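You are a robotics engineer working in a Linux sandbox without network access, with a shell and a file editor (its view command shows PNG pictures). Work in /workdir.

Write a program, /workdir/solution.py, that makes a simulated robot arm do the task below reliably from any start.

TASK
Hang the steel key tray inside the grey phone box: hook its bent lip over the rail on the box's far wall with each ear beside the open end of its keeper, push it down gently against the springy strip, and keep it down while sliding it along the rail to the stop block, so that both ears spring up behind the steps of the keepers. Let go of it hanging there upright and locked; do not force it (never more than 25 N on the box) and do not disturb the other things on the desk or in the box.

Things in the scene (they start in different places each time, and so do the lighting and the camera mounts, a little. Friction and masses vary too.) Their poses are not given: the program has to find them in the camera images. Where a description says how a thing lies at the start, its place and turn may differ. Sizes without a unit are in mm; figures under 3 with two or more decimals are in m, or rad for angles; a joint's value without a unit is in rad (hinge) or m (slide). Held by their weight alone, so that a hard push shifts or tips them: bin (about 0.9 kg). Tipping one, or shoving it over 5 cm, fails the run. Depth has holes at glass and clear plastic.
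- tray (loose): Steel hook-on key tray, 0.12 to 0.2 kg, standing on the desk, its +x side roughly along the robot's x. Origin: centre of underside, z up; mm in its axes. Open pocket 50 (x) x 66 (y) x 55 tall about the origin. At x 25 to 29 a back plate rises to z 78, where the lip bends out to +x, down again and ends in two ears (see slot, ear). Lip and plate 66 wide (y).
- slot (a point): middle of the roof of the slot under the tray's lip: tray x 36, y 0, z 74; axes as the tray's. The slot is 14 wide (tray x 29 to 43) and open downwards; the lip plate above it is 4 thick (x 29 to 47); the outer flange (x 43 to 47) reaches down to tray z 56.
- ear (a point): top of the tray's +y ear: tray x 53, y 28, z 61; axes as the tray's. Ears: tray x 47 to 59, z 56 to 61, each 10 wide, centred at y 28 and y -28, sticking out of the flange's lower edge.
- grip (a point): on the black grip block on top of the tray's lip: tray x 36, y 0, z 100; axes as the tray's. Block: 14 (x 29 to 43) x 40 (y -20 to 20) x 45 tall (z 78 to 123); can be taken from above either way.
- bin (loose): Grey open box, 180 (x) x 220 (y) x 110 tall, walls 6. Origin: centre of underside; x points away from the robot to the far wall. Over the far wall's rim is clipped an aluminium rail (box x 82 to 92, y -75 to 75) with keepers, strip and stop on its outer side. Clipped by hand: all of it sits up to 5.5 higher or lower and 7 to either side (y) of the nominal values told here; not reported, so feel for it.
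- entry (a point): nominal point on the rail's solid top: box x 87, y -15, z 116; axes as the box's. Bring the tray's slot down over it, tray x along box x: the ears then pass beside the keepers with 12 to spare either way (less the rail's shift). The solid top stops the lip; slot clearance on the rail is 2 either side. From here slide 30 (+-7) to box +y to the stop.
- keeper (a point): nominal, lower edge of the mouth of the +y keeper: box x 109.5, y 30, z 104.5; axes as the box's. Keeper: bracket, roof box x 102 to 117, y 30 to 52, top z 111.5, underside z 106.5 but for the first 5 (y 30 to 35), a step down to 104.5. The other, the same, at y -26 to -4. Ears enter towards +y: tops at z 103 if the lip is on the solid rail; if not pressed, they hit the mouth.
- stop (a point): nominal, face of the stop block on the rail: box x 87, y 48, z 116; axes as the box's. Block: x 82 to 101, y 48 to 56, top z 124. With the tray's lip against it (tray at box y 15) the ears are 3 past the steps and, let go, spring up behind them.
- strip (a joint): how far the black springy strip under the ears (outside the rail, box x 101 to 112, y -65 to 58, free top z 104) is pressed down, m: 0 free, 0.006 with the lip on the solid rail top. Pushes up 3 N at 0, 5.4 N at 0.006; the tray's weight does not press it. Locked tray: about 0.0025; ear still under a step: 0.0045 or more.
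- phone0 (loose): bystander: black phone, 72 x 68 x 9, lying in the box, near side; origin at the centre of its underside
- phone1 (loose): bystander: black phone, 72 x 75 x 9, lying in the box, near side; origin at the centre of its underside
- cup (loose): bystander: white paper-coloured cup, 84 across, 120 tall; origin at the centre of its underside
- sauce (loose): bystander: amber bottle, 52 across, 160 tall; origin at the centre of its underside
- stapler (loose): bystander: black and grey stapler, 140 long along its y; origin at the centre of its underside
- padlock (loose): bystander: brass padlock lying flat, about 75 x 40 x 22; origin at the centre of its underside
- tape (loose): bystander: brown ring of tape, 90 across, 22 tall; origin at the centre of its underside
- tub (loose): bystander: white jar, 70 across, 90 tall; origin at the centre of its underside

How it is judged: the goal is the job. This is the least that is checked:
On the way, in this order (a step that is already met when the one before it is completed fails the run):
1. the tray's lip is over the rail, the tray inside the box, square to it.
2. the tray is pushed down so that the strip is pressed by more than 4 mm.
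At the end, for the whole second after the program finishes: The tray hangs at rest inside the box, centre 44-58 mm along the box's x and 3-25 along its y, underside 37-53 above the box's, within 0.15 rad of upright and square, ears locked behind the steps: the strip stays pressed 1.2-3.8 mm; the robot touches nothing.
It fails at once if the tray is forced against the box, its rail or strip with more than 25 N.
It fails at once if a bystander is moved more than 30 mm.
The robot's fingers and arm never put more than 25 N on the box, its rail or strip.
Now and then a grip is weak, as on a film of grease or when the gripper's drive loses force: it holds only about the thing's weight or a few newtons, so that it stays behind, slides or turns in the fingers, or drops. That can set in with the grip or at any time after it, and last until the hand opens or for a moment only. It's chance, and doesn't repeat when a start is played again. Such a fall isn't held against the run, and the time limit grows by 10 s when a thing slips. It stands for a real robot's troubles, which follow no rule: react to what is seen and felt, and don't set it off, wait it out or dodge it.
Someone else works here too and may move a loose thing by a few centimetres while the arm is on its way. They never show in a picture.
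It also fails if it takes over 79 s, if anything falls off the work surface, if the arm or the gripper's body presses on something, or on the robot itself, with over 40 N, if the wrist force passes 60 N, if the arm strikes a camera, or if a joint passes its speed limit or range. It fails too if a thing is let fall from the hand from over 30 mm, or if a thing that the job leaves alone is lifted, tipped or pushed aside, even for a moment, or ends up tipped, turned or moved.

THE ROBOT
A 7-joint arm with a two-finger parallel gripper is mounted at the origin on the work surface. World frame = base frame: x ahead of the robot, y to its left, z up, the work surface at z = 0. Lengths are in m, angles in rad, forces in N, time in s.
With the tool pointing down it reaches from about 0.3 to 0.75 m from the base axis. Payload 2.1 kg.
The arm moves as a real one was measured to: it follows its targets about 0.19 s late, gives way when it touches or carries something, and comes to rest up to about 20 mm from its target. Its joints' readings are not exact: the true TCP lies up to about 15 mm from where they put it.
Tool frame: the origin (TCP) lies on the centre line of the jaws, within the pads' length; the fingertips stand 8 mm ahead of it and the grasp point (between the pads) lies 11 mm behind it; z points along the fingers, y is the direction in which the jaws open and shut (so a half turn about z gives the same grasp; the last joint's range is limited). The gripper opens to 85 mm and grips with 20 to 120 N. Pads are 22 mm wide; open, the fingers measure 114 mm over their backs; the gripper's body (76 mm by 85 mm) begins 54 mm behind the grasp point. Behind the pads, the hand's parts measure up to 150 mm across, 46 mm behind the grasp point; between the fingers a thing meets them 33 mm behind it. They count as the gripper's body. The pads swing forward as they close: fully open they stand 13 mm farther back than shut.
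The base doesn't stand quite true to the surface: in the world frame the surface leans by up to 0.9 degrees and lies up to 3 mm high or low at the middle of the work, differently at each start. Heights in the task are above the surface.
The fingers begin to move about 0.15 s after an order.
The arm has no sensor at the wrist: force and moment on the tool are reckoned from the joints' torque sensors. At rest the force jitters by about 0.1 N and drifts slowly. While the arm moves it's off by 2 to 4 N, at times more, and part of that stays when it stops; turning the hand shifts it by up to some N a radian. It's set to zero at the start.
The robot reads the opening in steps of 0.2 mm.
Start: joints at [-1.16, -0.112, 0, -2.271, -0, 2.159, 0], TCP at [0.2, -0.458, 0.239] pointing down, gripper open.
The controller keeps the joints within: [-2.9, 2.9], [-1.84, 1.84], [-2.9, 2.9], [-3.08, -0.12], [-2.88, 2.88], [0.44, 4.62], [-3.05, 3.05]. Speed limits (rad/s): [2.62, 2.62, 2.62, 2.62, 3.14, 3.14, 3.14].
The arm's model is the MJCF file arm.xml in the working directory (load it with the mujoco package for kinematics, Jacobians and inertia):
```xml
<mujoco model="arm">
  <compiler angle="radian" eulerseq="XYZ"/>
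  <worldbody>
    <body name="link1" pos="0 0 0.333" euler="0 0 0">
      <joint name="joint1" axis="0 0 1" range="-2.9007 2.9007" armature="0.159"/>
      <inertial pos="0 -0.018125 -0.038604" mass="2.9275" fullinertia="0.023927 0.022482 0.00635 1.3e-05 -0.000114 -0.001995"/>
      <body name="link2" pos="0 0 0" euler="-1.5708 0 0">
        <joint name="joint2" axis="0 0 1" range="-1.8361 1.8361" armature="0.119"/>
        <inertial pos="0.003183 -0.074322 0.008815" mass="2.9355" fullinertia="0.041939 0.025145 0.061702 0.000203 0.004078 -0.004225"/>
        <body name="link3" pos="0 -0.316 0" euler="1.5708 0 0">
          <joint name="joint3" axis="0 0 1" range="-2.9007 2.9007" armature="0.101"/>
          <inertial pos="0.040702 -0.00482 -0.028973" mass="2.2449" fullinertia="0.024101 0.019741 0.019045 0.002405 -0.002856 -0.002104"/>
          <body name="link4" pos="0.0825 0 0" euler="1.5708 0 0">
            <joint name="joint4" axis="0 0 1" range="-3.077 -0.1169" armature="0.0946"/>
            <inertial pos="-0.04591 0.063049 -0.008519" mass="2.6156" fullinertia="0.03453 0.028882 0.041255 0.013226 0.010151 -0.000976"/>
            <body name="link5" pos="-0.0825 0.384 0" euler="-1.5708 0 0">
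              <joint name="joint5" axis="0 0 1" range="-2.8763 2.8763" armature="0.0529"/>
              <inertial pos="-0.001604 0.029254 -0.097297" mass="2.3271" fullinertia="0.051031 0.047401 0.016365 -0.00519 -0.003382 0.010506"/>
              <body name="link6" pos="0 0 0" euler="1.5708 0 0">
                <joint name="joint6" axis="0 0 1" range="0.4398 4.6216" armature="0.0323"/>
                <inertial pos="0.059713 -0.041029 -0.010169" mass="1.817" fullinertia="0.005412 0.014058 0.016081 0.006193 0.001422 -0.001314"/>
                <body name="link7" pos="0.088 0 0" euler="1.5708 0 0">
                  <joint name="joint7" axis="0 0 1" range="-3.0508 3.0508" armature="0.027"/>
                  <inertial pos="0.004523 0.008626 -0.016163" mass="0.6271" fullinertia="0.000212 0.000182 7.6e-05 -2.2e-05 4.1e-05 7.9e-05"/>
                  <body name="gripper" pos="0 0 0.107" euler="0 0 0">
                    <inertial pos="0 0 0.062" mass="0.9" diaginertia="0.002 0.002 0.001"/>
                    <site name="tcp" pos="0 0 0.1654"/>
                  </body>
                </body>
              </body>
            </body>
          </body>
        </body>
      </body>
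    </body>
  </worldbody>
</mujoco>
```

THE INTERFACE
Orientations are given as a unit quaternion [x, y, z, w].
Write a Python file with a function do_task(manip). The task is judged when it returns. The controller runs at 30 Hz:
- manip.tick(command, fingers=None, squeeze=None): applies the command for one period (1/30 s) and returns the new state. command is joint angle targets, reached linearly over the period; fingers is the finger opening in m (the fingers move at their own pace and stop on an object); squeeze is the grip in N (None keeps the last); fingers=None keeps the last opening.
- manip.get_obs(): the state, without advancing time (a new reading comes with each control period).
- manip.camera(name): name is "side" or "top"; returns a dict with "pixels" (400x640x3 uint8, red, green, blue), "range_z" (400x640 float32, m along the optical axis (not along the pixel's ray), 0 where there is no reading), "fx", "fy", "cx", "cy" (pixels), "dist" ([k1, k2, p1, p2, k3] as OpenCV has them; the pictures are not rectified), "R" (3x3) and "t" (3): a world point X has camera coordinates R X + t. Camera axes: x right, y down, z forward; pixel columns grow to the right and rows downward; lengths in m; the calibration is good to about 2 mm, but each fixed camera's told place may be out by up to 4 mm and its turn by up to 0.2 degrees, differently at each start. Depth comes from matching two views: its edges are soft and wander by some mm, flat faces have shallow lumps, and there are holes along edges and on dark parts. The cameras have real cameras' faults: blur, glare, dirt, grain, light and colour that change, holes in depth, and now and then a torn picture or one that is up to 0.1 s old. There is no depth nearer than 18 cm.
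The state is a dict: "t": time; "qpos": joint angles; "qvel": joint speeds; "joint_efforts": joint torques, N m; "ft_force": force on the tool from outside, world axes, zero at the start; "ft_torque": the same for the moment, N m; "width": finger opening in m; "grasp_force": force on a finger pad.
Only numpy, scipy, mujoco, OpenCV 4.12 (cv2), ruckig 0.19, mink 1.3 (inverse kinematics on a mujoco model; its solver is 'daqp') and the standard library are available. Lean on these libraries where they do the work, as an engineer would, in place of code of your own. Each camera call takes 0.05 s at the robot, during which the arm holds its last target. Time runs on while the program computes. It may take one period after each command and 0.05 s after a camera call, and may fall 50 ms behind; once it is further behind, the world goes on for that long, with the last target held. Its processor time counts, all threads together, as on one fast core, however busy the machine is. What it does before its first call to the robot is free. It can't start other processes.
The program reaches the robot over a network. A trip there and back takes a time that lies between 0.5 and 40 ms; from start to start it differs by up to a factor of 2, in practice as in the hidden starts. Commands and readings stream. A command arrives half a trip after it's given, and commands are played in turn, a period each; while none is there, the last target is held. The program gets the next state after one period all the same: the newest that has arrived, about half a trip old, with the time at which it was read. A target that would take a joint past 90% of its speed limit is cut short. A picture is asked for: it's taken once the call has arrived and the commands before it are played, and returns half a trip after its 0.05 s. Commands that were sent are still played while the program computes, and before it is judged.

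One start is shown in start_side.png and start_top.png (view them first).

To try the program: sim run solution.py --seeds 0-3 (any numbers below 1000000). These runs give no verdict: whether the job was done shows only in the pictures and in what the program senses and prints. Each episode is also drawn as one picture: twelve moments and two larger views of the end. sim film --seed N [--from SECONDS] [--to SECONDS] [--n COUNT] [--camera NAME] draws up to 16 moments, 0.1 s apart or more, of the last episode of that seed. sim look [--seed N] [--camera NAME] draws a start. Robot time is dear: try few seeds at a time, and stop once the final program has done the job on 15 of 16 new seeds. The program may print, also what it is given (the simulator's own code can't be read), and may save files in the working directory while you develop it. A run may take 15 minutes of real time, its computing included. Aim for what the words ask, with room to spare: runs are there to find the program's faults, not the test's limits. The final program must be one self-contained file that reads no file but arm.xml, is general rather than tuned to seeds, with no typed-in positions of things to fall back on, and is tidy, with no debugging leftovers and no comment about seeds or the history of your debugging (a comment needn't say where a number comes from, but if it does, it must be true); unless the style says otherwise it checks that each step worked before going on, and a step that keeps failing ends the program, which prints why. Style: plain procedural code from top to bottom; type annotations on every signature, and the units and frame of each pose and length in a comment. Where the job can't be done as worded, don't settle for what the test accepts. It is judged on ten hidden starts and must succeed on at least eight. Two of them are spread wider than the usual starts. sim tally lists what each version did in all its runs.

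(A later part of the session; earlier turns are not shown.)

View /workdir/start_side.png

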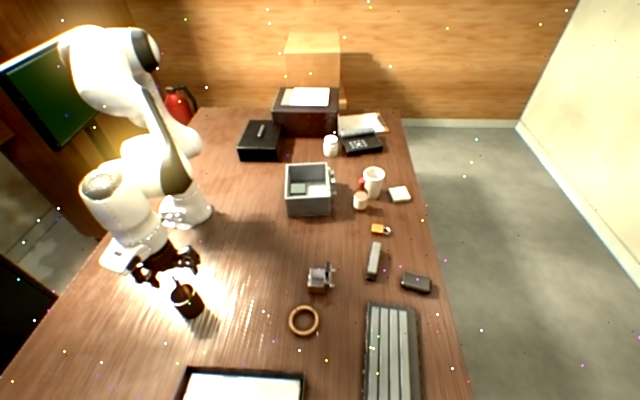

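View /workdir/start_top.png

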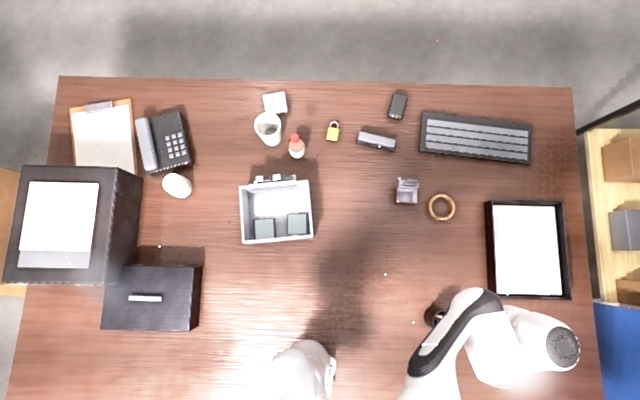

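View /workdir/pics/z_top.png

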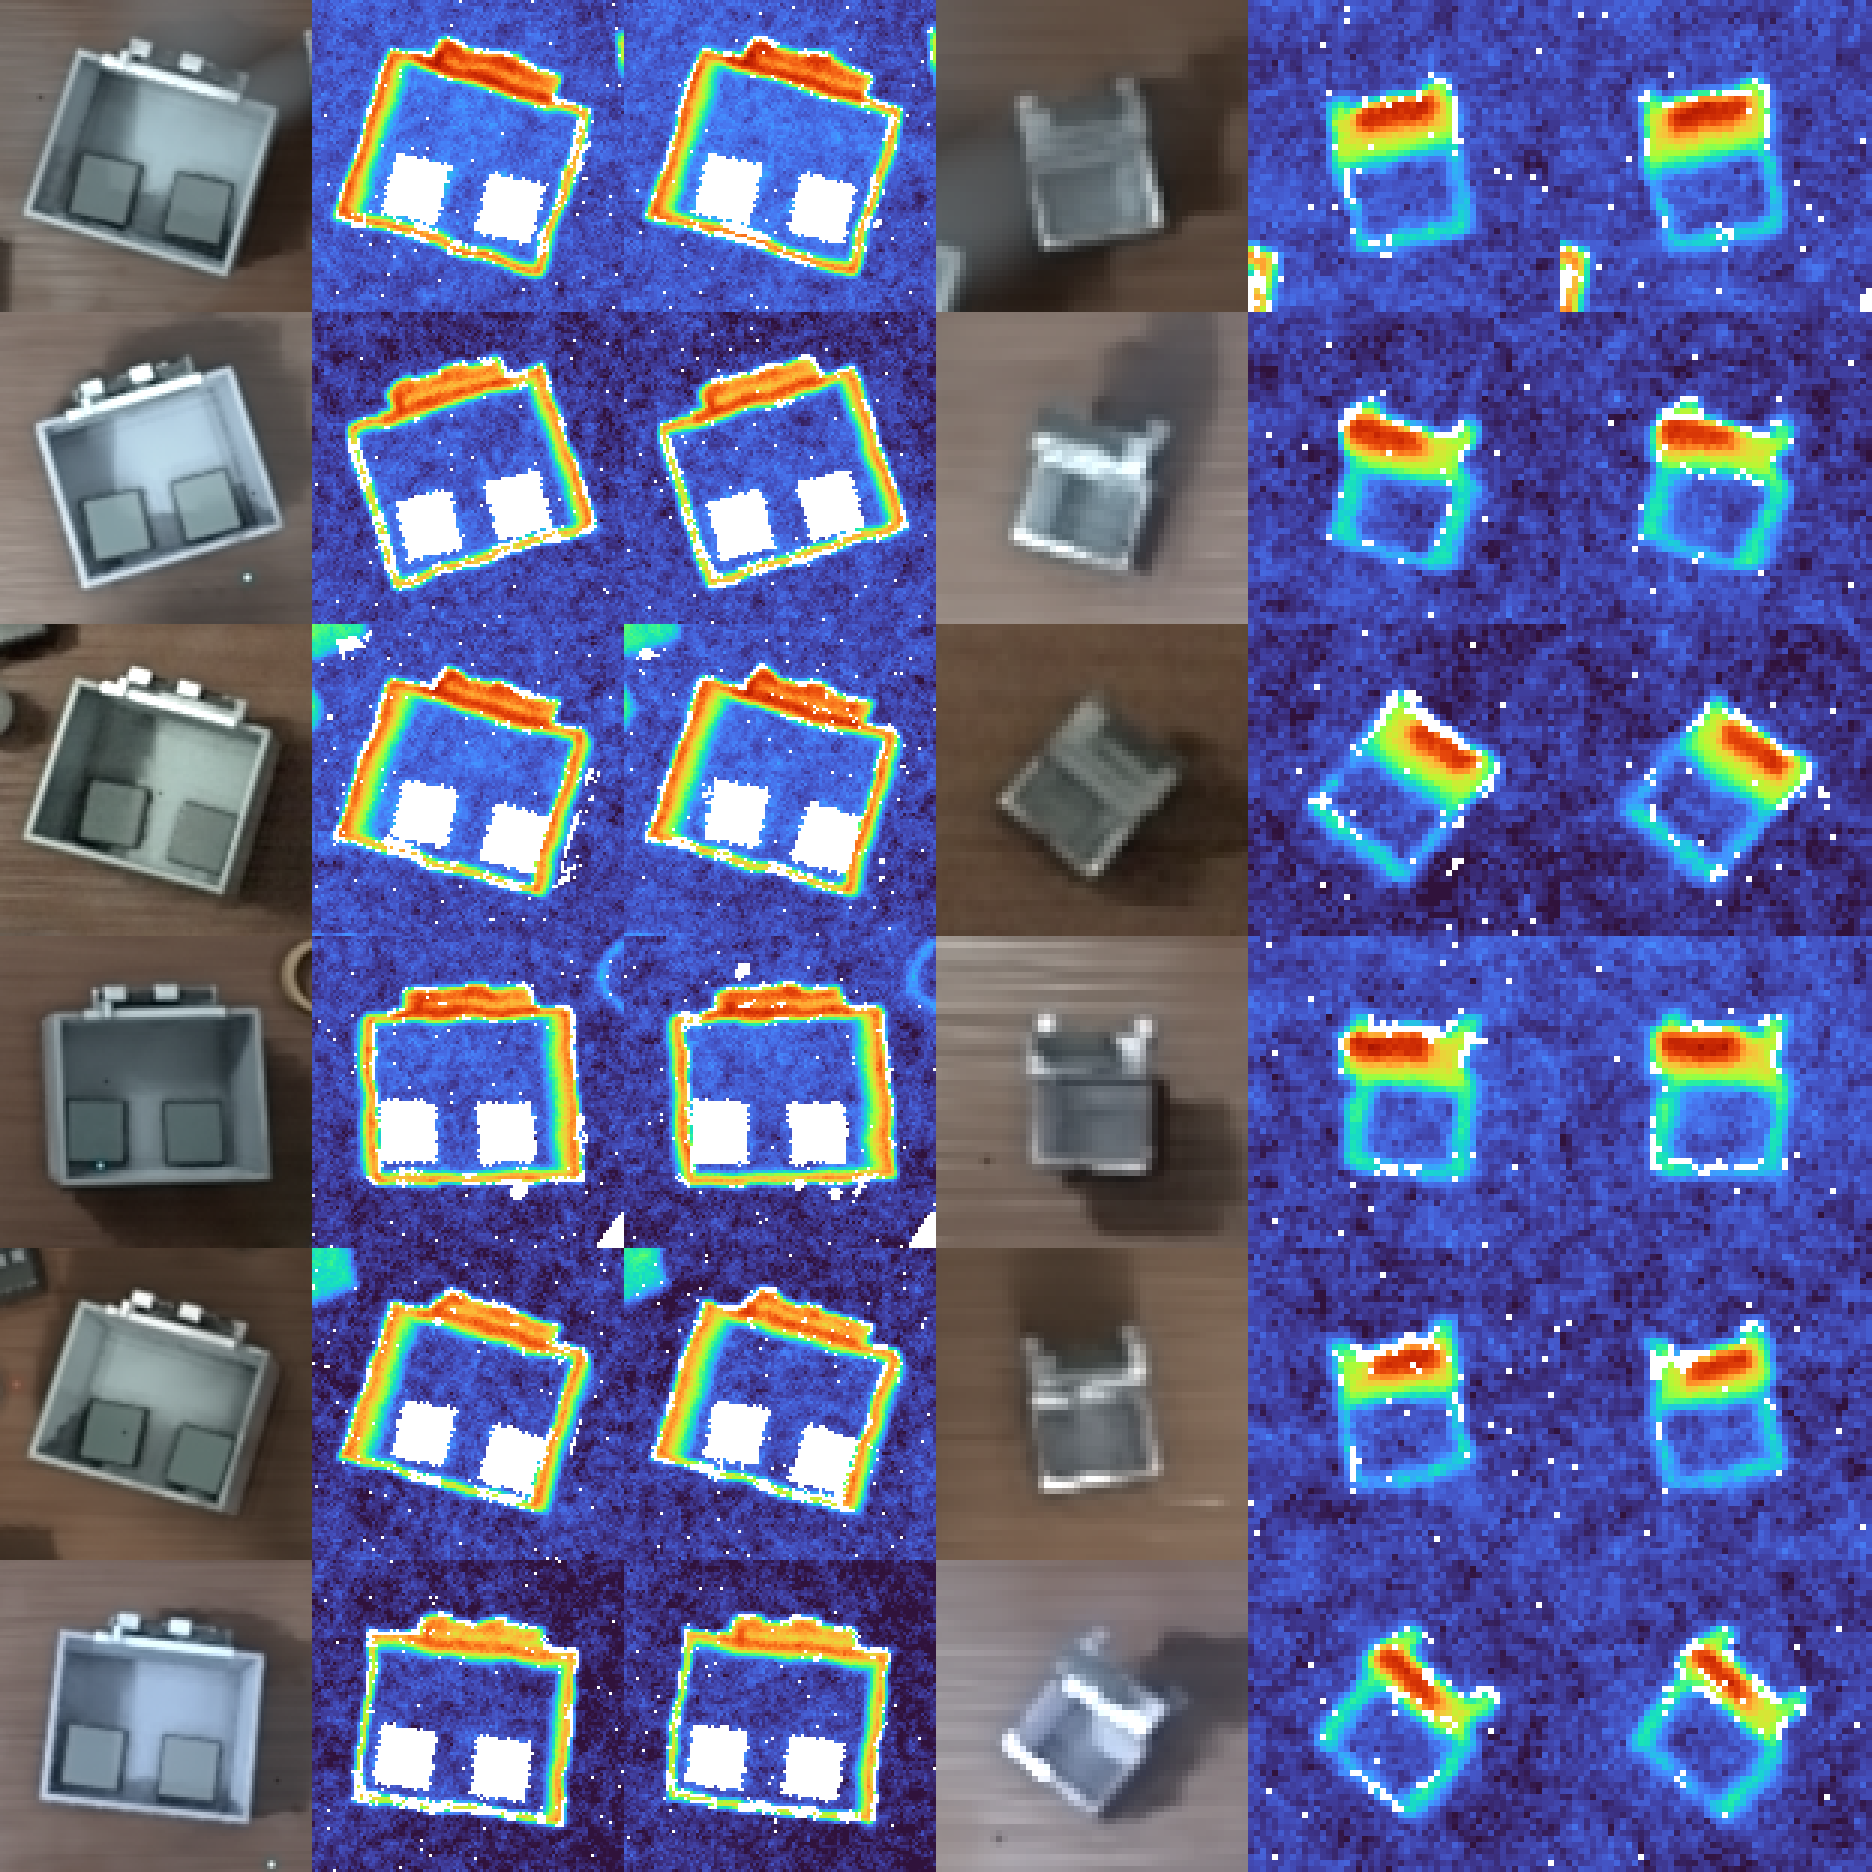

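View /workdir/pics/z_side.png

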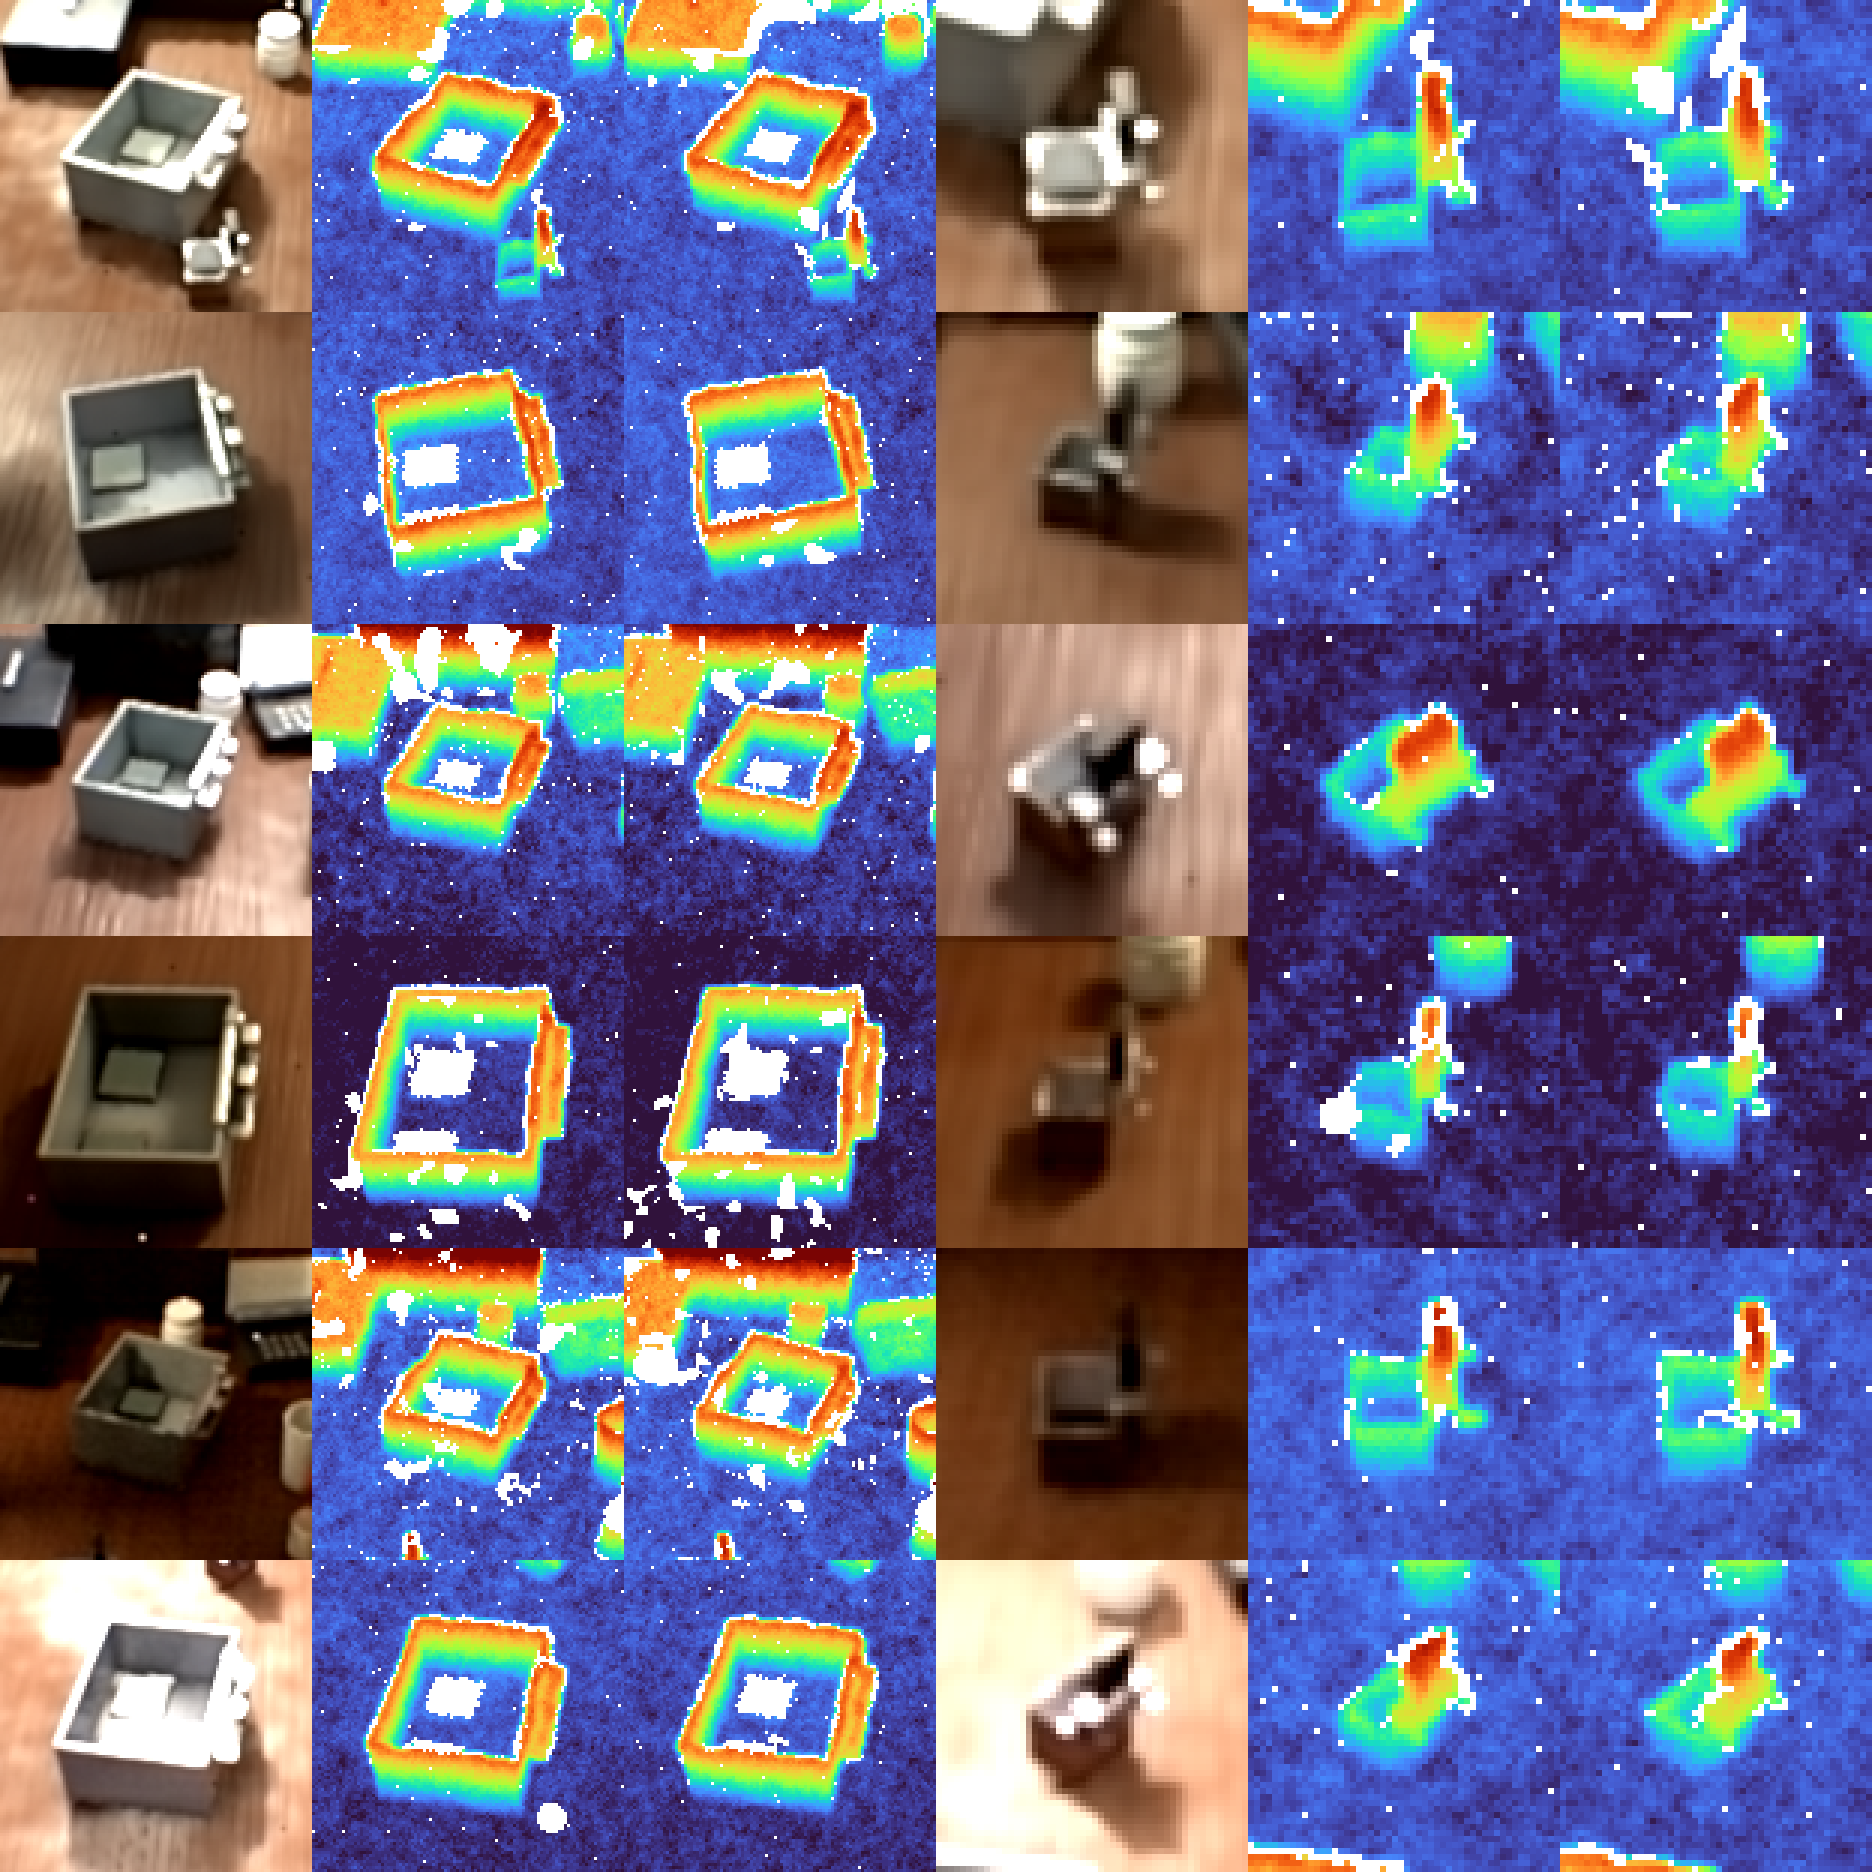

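```bash
cd /workdir; cat > dev/vis.py <<'E'
import numpy as np, cv2, warnings
from scipy.spatial.transform import Rotation as Rot
def blocks(rows): return np.array(rows,float).reshape(-1,3,2)/1000
TRAY=blocks([[-25,25,-33,33,0,3],[-25,-22,-33,33,0,55],[-25,25,-33,-30,0,55],[-25,25,30,33,0,55],[22,29,-33,33,0,55],[25,29,-33,33,0,78],
 [29,47,-33,33,74,78],[43,47,-33,33,56,78],[47,59,23,33,56,61],[47,59,-33,-23,56,61],[29,43,-20,20,78,123]])
BOX=blocks([[-90,90,-110,110,0,6],[-90,-84,-110,110,0,110],[84,90,-110,110,0,110],[-90,90,-110,-104,0,110],[-90,90,104,110,0,110]])
RAIL=blocks([[82,92,-75,75,96,116],[102,117,30,52,106,111.5],[102,117,-26,-4,106,111.5],[82,101,48,56,110,124],[101,112,-65,58,100,104],[92,117,-65,58,90,94]])
def pose(p,rv=(0,0,0)):
    T=np.eye(4);T[:3,3]=p;T[:3,:3]=Rot.from_rotvec(rv).as_matrix();return T
def rays(f):
    K=np.array([[f['fx'],0,f['cx']],[0,f['fy'],f['cy']],[0,0,1]])
    u,v=np.meshgrid(np.arange(640.),np.arange(400.))
    n=cv2.undistortPoints(np.stack([u,v],-1).reshape(-1,1,2),K,f['dist']).reshape(400,640,2)
    return (np.dstack([n,np.ones((400,640))])@f['R']).astype(np.float32), -f['R'].T@f['t'], K
def view(fs):
    d=np.stack([f['range_z'] for f in fs]);n=(d>0).sum(0)
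    r,o,K=rays(fs[0])
    return dict(rays=r,o=o,K=K,f=fs[0],depth=np.where(n>=len(fs)/2,d.sum(0)/np.maximum(n,1),np.nan).astype(np.float32))
def cloud(v): return v['o']+v['rays']*v['depth'][...,None]
def plane(v):
    P=cloud(v)[::3,::3].reshape(-1,3);P=P[(abs(P[:,0]-.5)<.25)&(abs(P[:,1])<.45)&(abs(P[:,2])<.03)]
    A=np.c_[P[:,:2],np.ones(len(P))];c=np.array([0,0,np.median(P[:,2])])
    for t in (.012,.006,.004,.003):
        k=abs(A@c-P[:,2])<t;c=np.linalg.lstsq(A[k],P[k,2],rcond=None)[0]
    return c
def cast(B,T,o,r):
    o=((o-T[:3,3])@T[:3,:3]); inv=1/(T[:3,:3].T.astype(np.float32)@r.reshape(-1,3).T+np.float32(1e-9))
    out=np.full(inv.shape[1],9,np.float32)
    for b in (B-o[:,None]).astype(np.float32):
        a,c=b[:,:1]*inv,b[:,1:]*inv
        n=np.minimum(a,c).max(0);f=np.maximum(a,c).min(0)
        np.minimum(out,n,out=out,where=n<f)
    return out.reshape(r.shape[:2])
def window(v,B,T,m=5):
    lo,hi=B[:,:,0].min(0),B[:,:,1].max(0)
    c=np.array(np.meshgrid(*zip(lo,hi))).reshape(3,-1).T@T[:3,:3].T+T[:3,3]
    f=v['f'];uv=cv2.projectPoints(c-v['o'],cv2.Rodrigues(f['R'])[0],np.zeros(3),v['K'],f['dist'])[0][:,0]
    a=np.maximum(uv.min(0)-m,0).astype(int);b=(uv.max(0)+m+1).astype(int)
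    return np.s_[a[1]:b[1],a[0]:b[0]]
E
cat > dev/t1.py <<'E'
import pickle,sys,time;sys.path.insert(0,'dev')
from vis import *
from scipy.optimize import least_squares
loc=[((268,242),(330,210)),((355,238),(224,210)),((228,218),(364,220)),((404,250),(247,211)),((240,213),(349,230)),((347,225),(245,202))]
yaws=[(-.28,.12),(.3,-.2),(-.27,-.7),(0,0),(-.28,.1),(-.07,-.7)]
ims={0:[],1:[]}
for i in range(6):
  D=pickle.load(open(f'data/s{i}.pkl','rb'));V={c:view(D[c]) for c in('top','side')}
  row={0:[],1:[]}
  for k in (0,1):
   u,w=loc[i][k];t=V['top'];r=t['rays'][w,u];p0=t['o']+r*((.06 if k else .1)-t['o'][2])/r[2]
   x0=np.array([p0[0]-(.01 if k else 0),p0[1],yaws[i][k],0,0,0,.8,0])
   for c,v in V.items():
    pl=plane(v);n=np.array([-pl[0],-pl[1],1]);Rt=Rot.from_rotvec([pl[1],-pl[0],0]).as_matrix()
    def P(x):
        T=pose([x[0],x[1],pl@[x[0],x[1],1]+x[3]],[0,0,x[2]]);T[:3,:3]=Rt@T[:3,:3];return T
    def M(x):
        B=TRAY.copy() if k else np.vstack([BOX,RAIL+np.array([0,x[4],x[5]])[:,None]])
        B[:,:,0]-=x[7];B[:,:,1]+=x[7];return B
    sl=window(v,M(x0),P(x0),7);S=3 if k else 2;r=cv2.resize(v['rays'][sl],None,fx=S,fy=S);bg=((pl[2]-n@v['o'])/(r@n)).astype(np.float32);d=v['depth'][sl]
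    def ren(x):
        z=np.minimum(cast(M(x),P(x),v['o'],r),bg);return cv2.resize(cv2.GaussianBlur(z,(0,0),x[6]*S),None,fx=1/S,fy=1/S,interpolation=cv2.INTER_AREA)
    x=x0.copy();st=np.array([.001,.001,.02,.001,.002,.002,.1,.0005])
    for it in range(16):
        e=np.nan_to_num(ren(x)-d).ravel();ok=np.isfinite(d).ravel()
        J=np.array([(ren(x+s)-ren(x-s)).ravel()/2 for s in np.diag(st)]).T
        if it<8:J[:,6:]=0
        w=ok/(1+(e/(.03 if it<6 else .01))**2)
        x-=st*np.linalg.solve(J.T@(J*w[:,None])+1e-6*np.eye(8),J.T@(w*e))
    print(i,'tray' if k else 'box ',c.ljust(4),np.round(x*[1e3,1e3,1,1e3,1e3,1e3,1,1e3],3).tolist(),np.round(pl*1e3,1))
    x0=x.copy();x0[6:]=[.8,0]
    e=ren(x)-d
    for a in (np.clip((v['o'][2]+v['rays'][sl][...,2]*ren(x)+.01)/.15,0,1),np.clip(e/.06+.5,0,1)):
        im=cv2.applyColorMap((np.nan_to_num(a)*255).astype(np.uint8),cv2.COLORMAP_TURBO);row[k].append(cv2.resize(im,(240,240),interpolation=0))
  ims[0].append(np.hstack(row[0]+row[1]))
cv2.imwrite('pics/fit.png',np.vstack(ims[0]))
E
python dev/t1.py
```

View /workdir/pics/fit.png

```text
0 box  top  [402.436, 139.375, -0.294, 0.098, 6.946, 2.79, 0.966, 0.22] [-0.1  9.9  2.8]
0 box  side [397.34, 137.653, -0.304, -0.625, 9.773, 3.82, 0.744, 0.419] [-4.9 10.9  5.7]
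0 tray top  [495.108, -62.463, 0.177, 0.42, 0.0, 0.0, 0.903, -0.217] [-0.1  9.9  2.8]
0 tray side [489.305, -63.65, 0.175, -0.421, 0.0, 0.0, 0.746, 0.134] [-4.9 10.9  5.7]
1 box  top  [405.016, -127.59, 0.274, -0.476, -0.984, -0.686, 0.992, 0.318] [-13.9   2.4   5.4]
1 box  side [408.714, -138.34, 0.269, -0.927, -1.994, -4.714, 0.704, 0.337] [-15.2  -0.9   9.5]
1 tray top  [496.078, 316.188, -0.271, -2.095, 0.0, 0.0, 0.898, 0.181] [-13.9   2.4   5.4]
1 tray side [499.426, 304.123, -0.318, 0.66, 0.0, 0.0, 0.88, -0.07] [-15.2  -0.9   9.5]
2 box  top  [473.357, 276.467, -0.258, 0.017, 0.146, 0.495, 0.933, 0.133] [ 4.5 10.4 -3.1]
2 box  side [470.799, 283.435, -0.24, -2.687, -0.786, 3.748, 0.8, 1.36] [ 6.9 11.8 -8.1]
2 tray top  [469.348, -169.089, -0.643, 1.893, 0.0, 0.0, 0.99, -0.354] [ 4.5 10.4 -3.1]
2 tray side [469.192, -161.698, -0.699, 0.149, 0.0, 0.0, 0.766, 0.082] [ 6.9 11.8 -8.1]
3 box  top  [362.811, -277.37, 0.052, -0.42, 4.199, 1.189, 0.939, 0.068] [14.3  1.3 -5.2]
3 box  side [362.794, -274.608, 0.048, -1.211, 2.362, 1.295, 0.66, 0.566] [ 15.1   0.8 -14.3]
3 tray top  [468.26, 243.493, -0.033, 0.251, 0.0, 0.0, 1.011, 0.055] [14.3  1.3 -5.2]
3 tray side [468.8, 247.556, -0.021, 0.913, 0.0, 0.0, 0.74, -0.32] [ 15.1   0.8 -14.3]
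4 box  top  [496.712, 257.592, -0.255, -1.153, 3.599, -2.503, 0.988, 0.403] [-10.4  -2.    3.7]
4 box  side [495.66, 257.33, -0.252, 0.78, -3.001, -1.503, 0.782, 0.171] [-9.9 -1.4  9.3]
4 tray top  [431.824, -110.015, 0.157, 1.68, 0.0, 0.0, 1.021, -0.289] [-10.4  -2.    3.7]
4 tray side [432.441, -110.506, 0.165, -0.052, 0.0, 0.0, 0.702, -0.011] [-9.9 -1.4  9.3]
5 box  top  [438.532, -106.981, -0.135, 0.287, -0.838, -5.513, 0.907, -0.013] [-0.9 12.6 -3.5]
5 box  side [439.611, -105.986, -0.13, -0.493, -2.196, -5.819, 0.758, 0.571] [ 0.  15.   0.7]
5 tray top  [520.809, 236.174, -0.699, 0.693, 0.0, 0.0, 0.948, -0.198] [-0.9 12.6 -3.5]
5 tray side [519.611, 235.952, -0.629, -0.658, 0.0, 0.0, 0.76, -0.202] [ 0.  15.   0.7]
```

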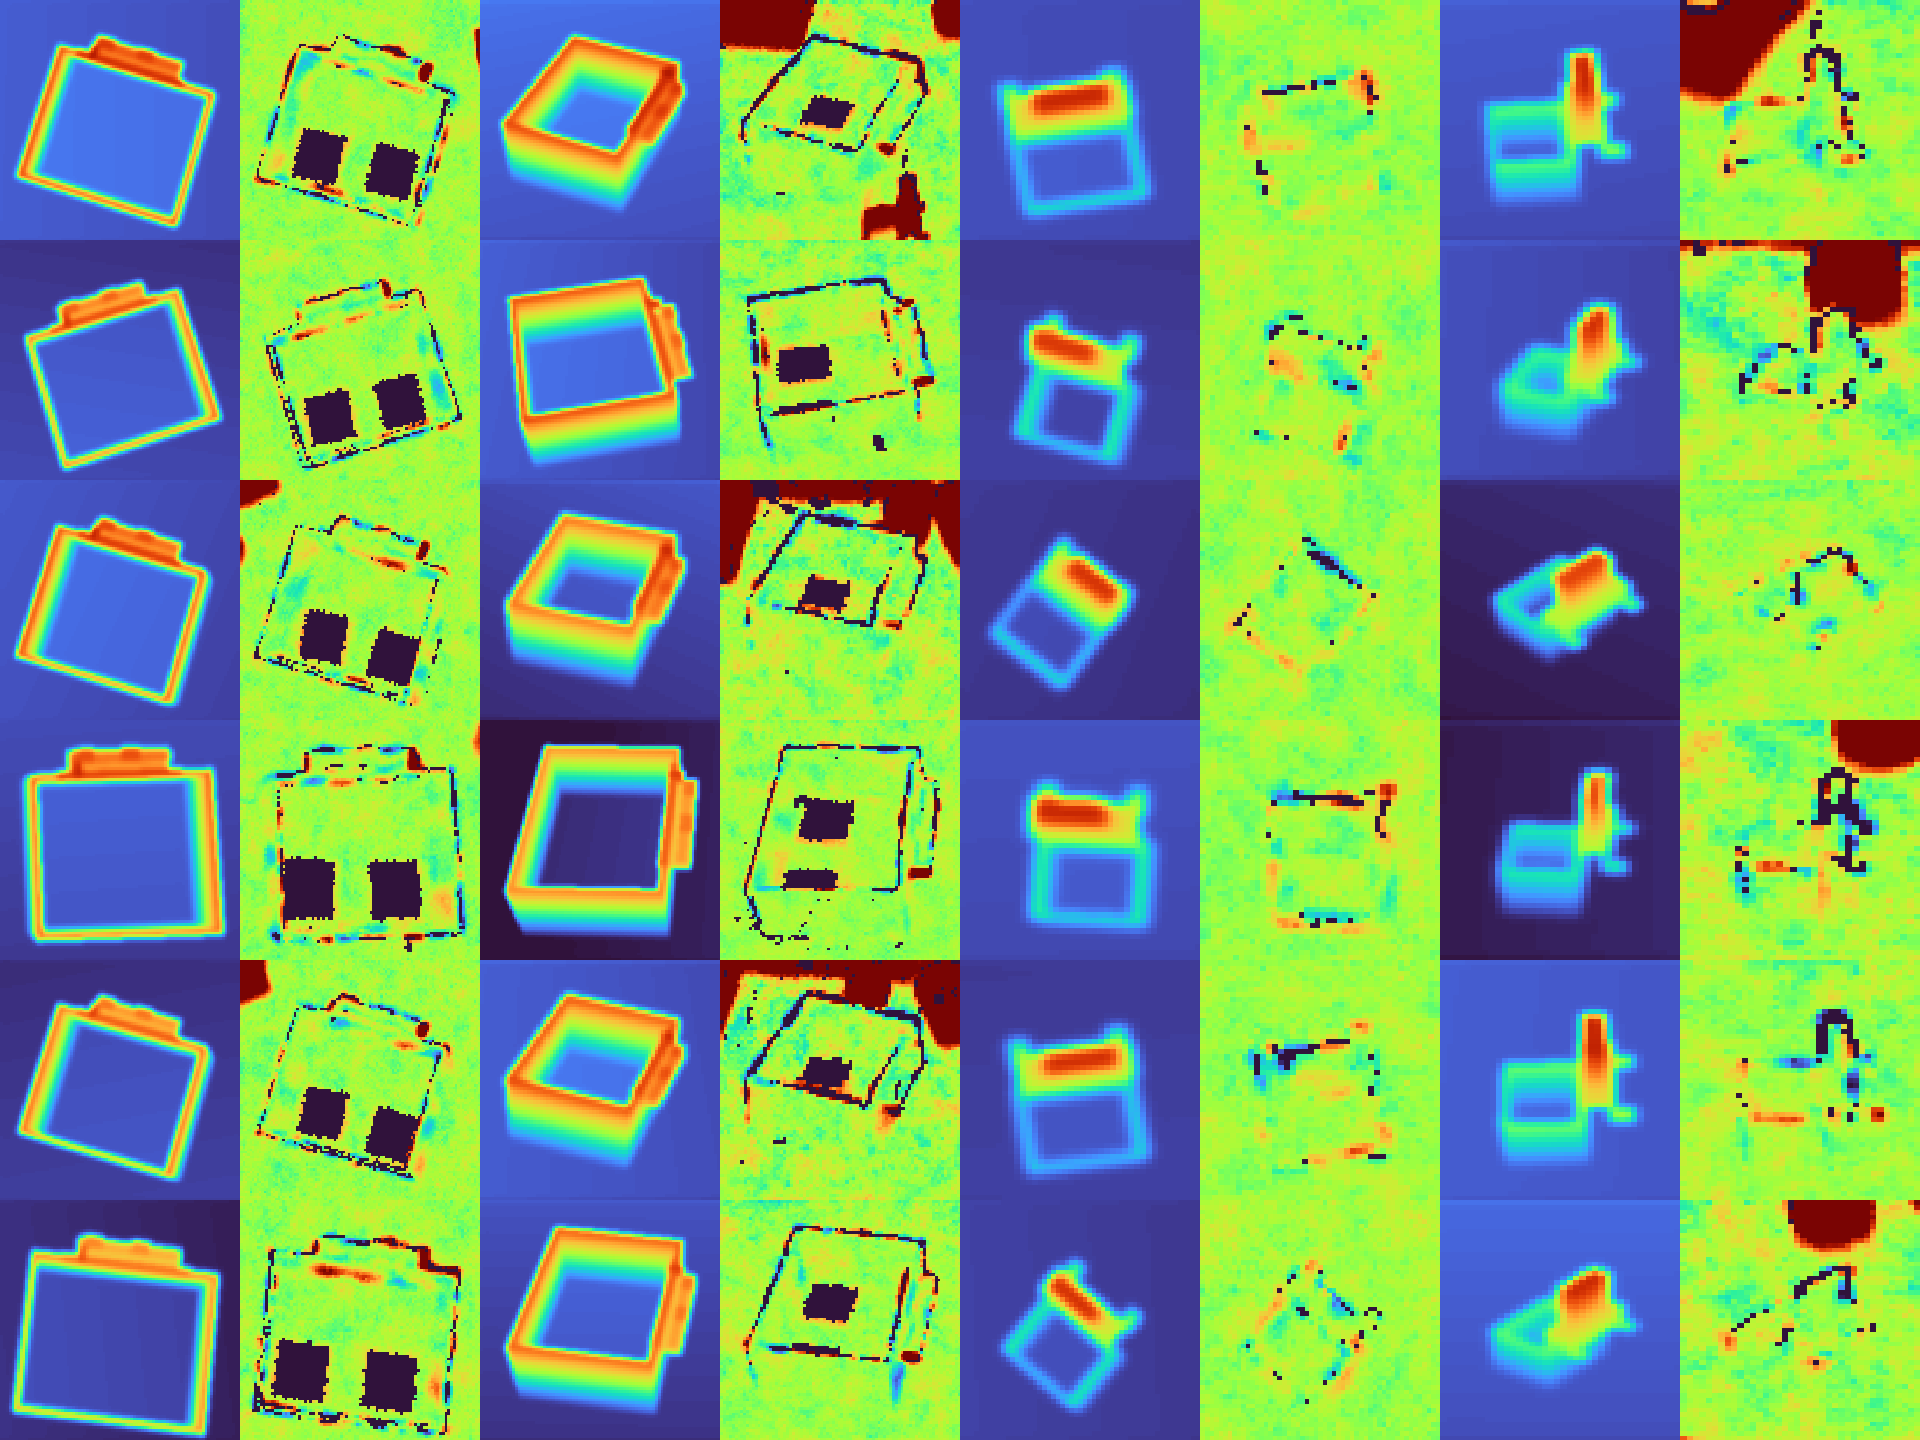

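```bash
cd /workdir; cat >> dev/vis.py <<'E'
CELL=.004;X0,Y0=.15,-.55
def hmap(v,pl):
    P=cloud(v).reshape(-1,3);P=P[np.isfinite(P[:,2])];h=P[:,2]-P[:,:2]@pl[:2]-pl[2]
    i=((P[:,0]-X0)/CELL+.5).astype(int);j=((P[:,1]-Y0)/CELL+.5).astype(int)
    k=(i>=0)&(i<175)&(j>=0)&(j<275)&(h<.2)
    H=np.zeros((175,275),np.float32);np.maximum.at(H,(i[k],j[k]),h[k]);return H
def detect(H,B,half,yaws):
    g=np.arange(-half,half+1)*CELL;X,Y=np.meshgrid(g,g,indexing='ij');best=(9,)
    for a in yaws:
        x=np.cos(a)*X+np.sin(a)*Y;y=-np.sin(a)*X+np.cos(a)*Y;t=np.zeros(X.shape,np.float32)
        for b in B: t=np.where((x>b[0,0]-.002)&(x<b[0,1]+.002)&(y>b[1,0]-.002)&(y<b[1,1]+.002),np.maximum(t,b[2,1]),t).astype(np.float32)
        t=cv2.GaussianBlur(t,(0,0),1)
        s=cv2.matchTemplate(cv2.GaussianBlur(H,(0,0),1),t,cv2.TM_CCOEFF_NORMED)
        _,m,_,(j,i)=cv2.minMaxLoc(s)
        best=min(best,(-m,X0+(i+half)*CELL,Y0+(j+half)*CELL,a))
    return best
E
cat > dev/t2.py <<'E'
import pickle,sys,time;sys.path.insert(0,'dev')
from vis import *
for i in range(6):
  D=pickle.load(open(f'data/s{i}.pkl','rb'));v=view(D['top']);H=hmap(v,plane(v));t=time.time()
  print(np.round(detect(H,np.vstack([BOX,RAIL]),36,np.arange(-1,1.01,.05)),3),np.round(detect(H,TRAY,18,np.arange(-3.1,3.1,.15)),3),time.time()-t)
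E
python dev/t2.py
cat > dev/exp1.py <<'E'
import sys,pickle,time;sys.path.insert(0,'/workdir/dev')
from vis import *
import mujoco,mink
m=mujoco.MjModel.from_xml_path('arm.xml');cfg=mink.Configuration(m);dat=mujoco.MjData(m)
def fk(q):
    dat.qpos[:]=q;mujoco.mj_kinematics(m,dat);T=np.eye(4);T[:3,3]=dat.site_xpos[0];T[:3,:3]=dat.site_xmat[0].reshape(3,3);return T
ft=mink.FrameTask('tcp','site',1.,.5);pt=mink.PostureTask(m,[0,0,.05,0,0,0,0]);pt.set_target(np.zeros(7))
def ik(T,q):
    cfg.update(q);ft.set_target(mink.SE3.from_matrix(T))
    for i in range(3): cfg.integrate_inplace(mink.solve_ik(cfg,[ft,pt],1.,'daqp',1e-6),1.)
    return cfg.q.copy()
def tool(p,yaw):
    T=pose(p,[0,0,yaw]);T[:3,:3]=T[:3,:3]@np.diag([1,-1,-1.]);return T
def do_task(manip):
    log=[];shots=[];S={'q':manip.get_obs()['qpos'].copy(),'tag':''};S['T']=fk(S['q']);S['c']=np.zeros(7)
    def tick(**k):
        o=manip.tick(S['q']+S['c'],**k);log.append(dict(o,cmd=S['q']+S['c'],ref=S['q'].copy(),tag=S['tag']));return o
    def wait(t,**k):
        for i in range(int(t*30)):o=tick(**k)
        return o
    def move(T,t,lin=False):
        A=S['T'];rv=Rot.from_matrix(T[:3,:3]@A[:3,:3].T).as_rotvec();n=int(t*30)
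        for i in range(1,n+1):
            s=i/n;s=s if lin else s**3*(10-15*s+6*s*s);X=pose(A[:3,3]+s*(T[:3,3]-A[:3,3]),rv*s);X[:3,:3]=X[:3,:3]@A[:3,:3];S['q']=ik(X,S['q']);tick()
        S['T']=T
    def settle(t):
        for i in range(int(t*30)):
            o=tick();S['c']+=.08*(S['q']-o['qpos'])
    def shot(tag,n=6):
        shots.append(dict(tag=tag,obs=manip.get_obs(),**{c:[manip.camera(c) for i in range(n)] for c in('top','side')}))
    shot('start');v=view(shots[0]['top']);H=hmap(v,plane(v));_,x,y,a=detect(H,TRAY,18,np.arange(-1.2,1.2,.07))
    g=np.array([x+.036*np.cos(a),y+.036*np.sin(a),0]);at=lambda dx,dy,z:tool(g+[dx,dy,z],a-np.pi/2)
    S['tag']='go';T=S['T'].copy();T[2,3]=.28;move(T,.6);move(at(0,0,.25),2.2);move(at(0,0,.17),.8);wait(1)
    S['tag']='settle';settle(1.5);shot('open');wait(1,fingers=.04);shot('half');wait(1,fingers=.085)
    S['tag']='slow'
    for d in ((.02,0,.17),(0,0,.17),(0,.02,.17),(0,0,.17),(0,0,.19),(0,0,.17)):move(at(*d),1.5,True);wait(.7)
    S['tag']='down';move(at(0,0,.1),1);wait(.3);settle(1);shot('pre')
    S['tag']='close';wait(1.5,fingers=0,squeeze=80);shot('grasp')
    S['tag']='press';z=.1
    f0=log[-1]['ft_force'][2]
    while z>.08 and log[-1]['ft_force'][2]-f0<12: z-=.0002;move(at(0,0,z),1/29)
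    wait(.7)
    S['tag']='lift';move(at(0,0,.25),1.5);wait(.3);settle(1);shot('lift')
    S['tag']='put';move(at(0,0,.1),1.5);wait(1,fingers=.085)
    pickle.dump((log,shots),open('/workdir/data/e1_%d.pkl'%int(abs(y)*1000),'wb'));print(x,y,a)
E
sim run dev/exp1.py --seeds 0-1
```

```text
[-0.956  0.402  0.138 -0.3  ] [-0.962  0.494 -0.066  0.2  ] 0.06565022468566895
[-0.939  0.406 -0.126  0.25 ] [-0.941  0.494  0.314 -0.25 ] 0.06467294692993164
[-0.933  0.474  0.274 -0.25 ] [-0.962  0.47  -0.166 -0.7  ] 0.06556868553161621
[-0.953  0.362 -0.278  0.05 ] [-0.948  0.466  0.246 -0.1  ] 0.06432723999023438
[-0.917  0.498  0.258 -0.25 ] [-0.955  0.43  -0.114  0.2  ] 0.0644996166229248
[-0.917  0.438 -0.11  -0.15 ] [-0.953  0.522  0.238 -0.7  ] 0.0651862621307373
seed 0: stopped at 38.41 s: the program stopped with an error, or used up its computing time (38.41 s, 0.05 s of it while the program computed)
  peaks (forces smoothed over 0.04 s; joint_speed as a share of its limit): {'wrist_N': 12.83, 'joint_speed': 0.38}
  printed:
    Traceback (most recent call last):
      File "/workdir/dev/exp1.py", line 45, in do_task
        pickle.dump((log,shots),open('/workdir/data/e1_%d.pkl'%int(abs(y)*1000),'wb'));print(x,y,a)
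        ~~~~~~~~~~~^^^^^^^^^^^^^^^^^^^^^^^^^^^^^^^^^^^^^^^^^^^^^^^^^^^^^^^^^^^^^^^^^^^
    OSError: [Errno 27] File too large
seed 1: stopped at 38.50 s: the program stopped with an error, or used up its computing time (38.5 s, 0.05 s of it while the program computed)
  peaks (forces smoothed over 0.04 s; joint_speed as a share of its limit): {'wrist_N': 11.98, 'joint_speed': 0.72}
  printed:
    Traceback (most recent call last):
      File "/workdir/dev/exp1.py", line 45, in do_task
        pickle.dump((log,shots),open('/workdir/data/e1_%d.pkl'%int(abs(y)*1000),'wb'));print(x,y,a)
        ~~~~~~~~~~~^^^^^^^^^^^^^^^^^^^^^^^^^^^^^^^^^^^^^^^^^^^^^^^^^^^^^^^^^^^^^^^^^^^
    OSError: [Errno 27] File too large
seed 0 drawn, picture: /workdir/pics/film_8_0.png
seed 1 drawn, picture: /workdir/pics/film_8_1.png
2 run
```

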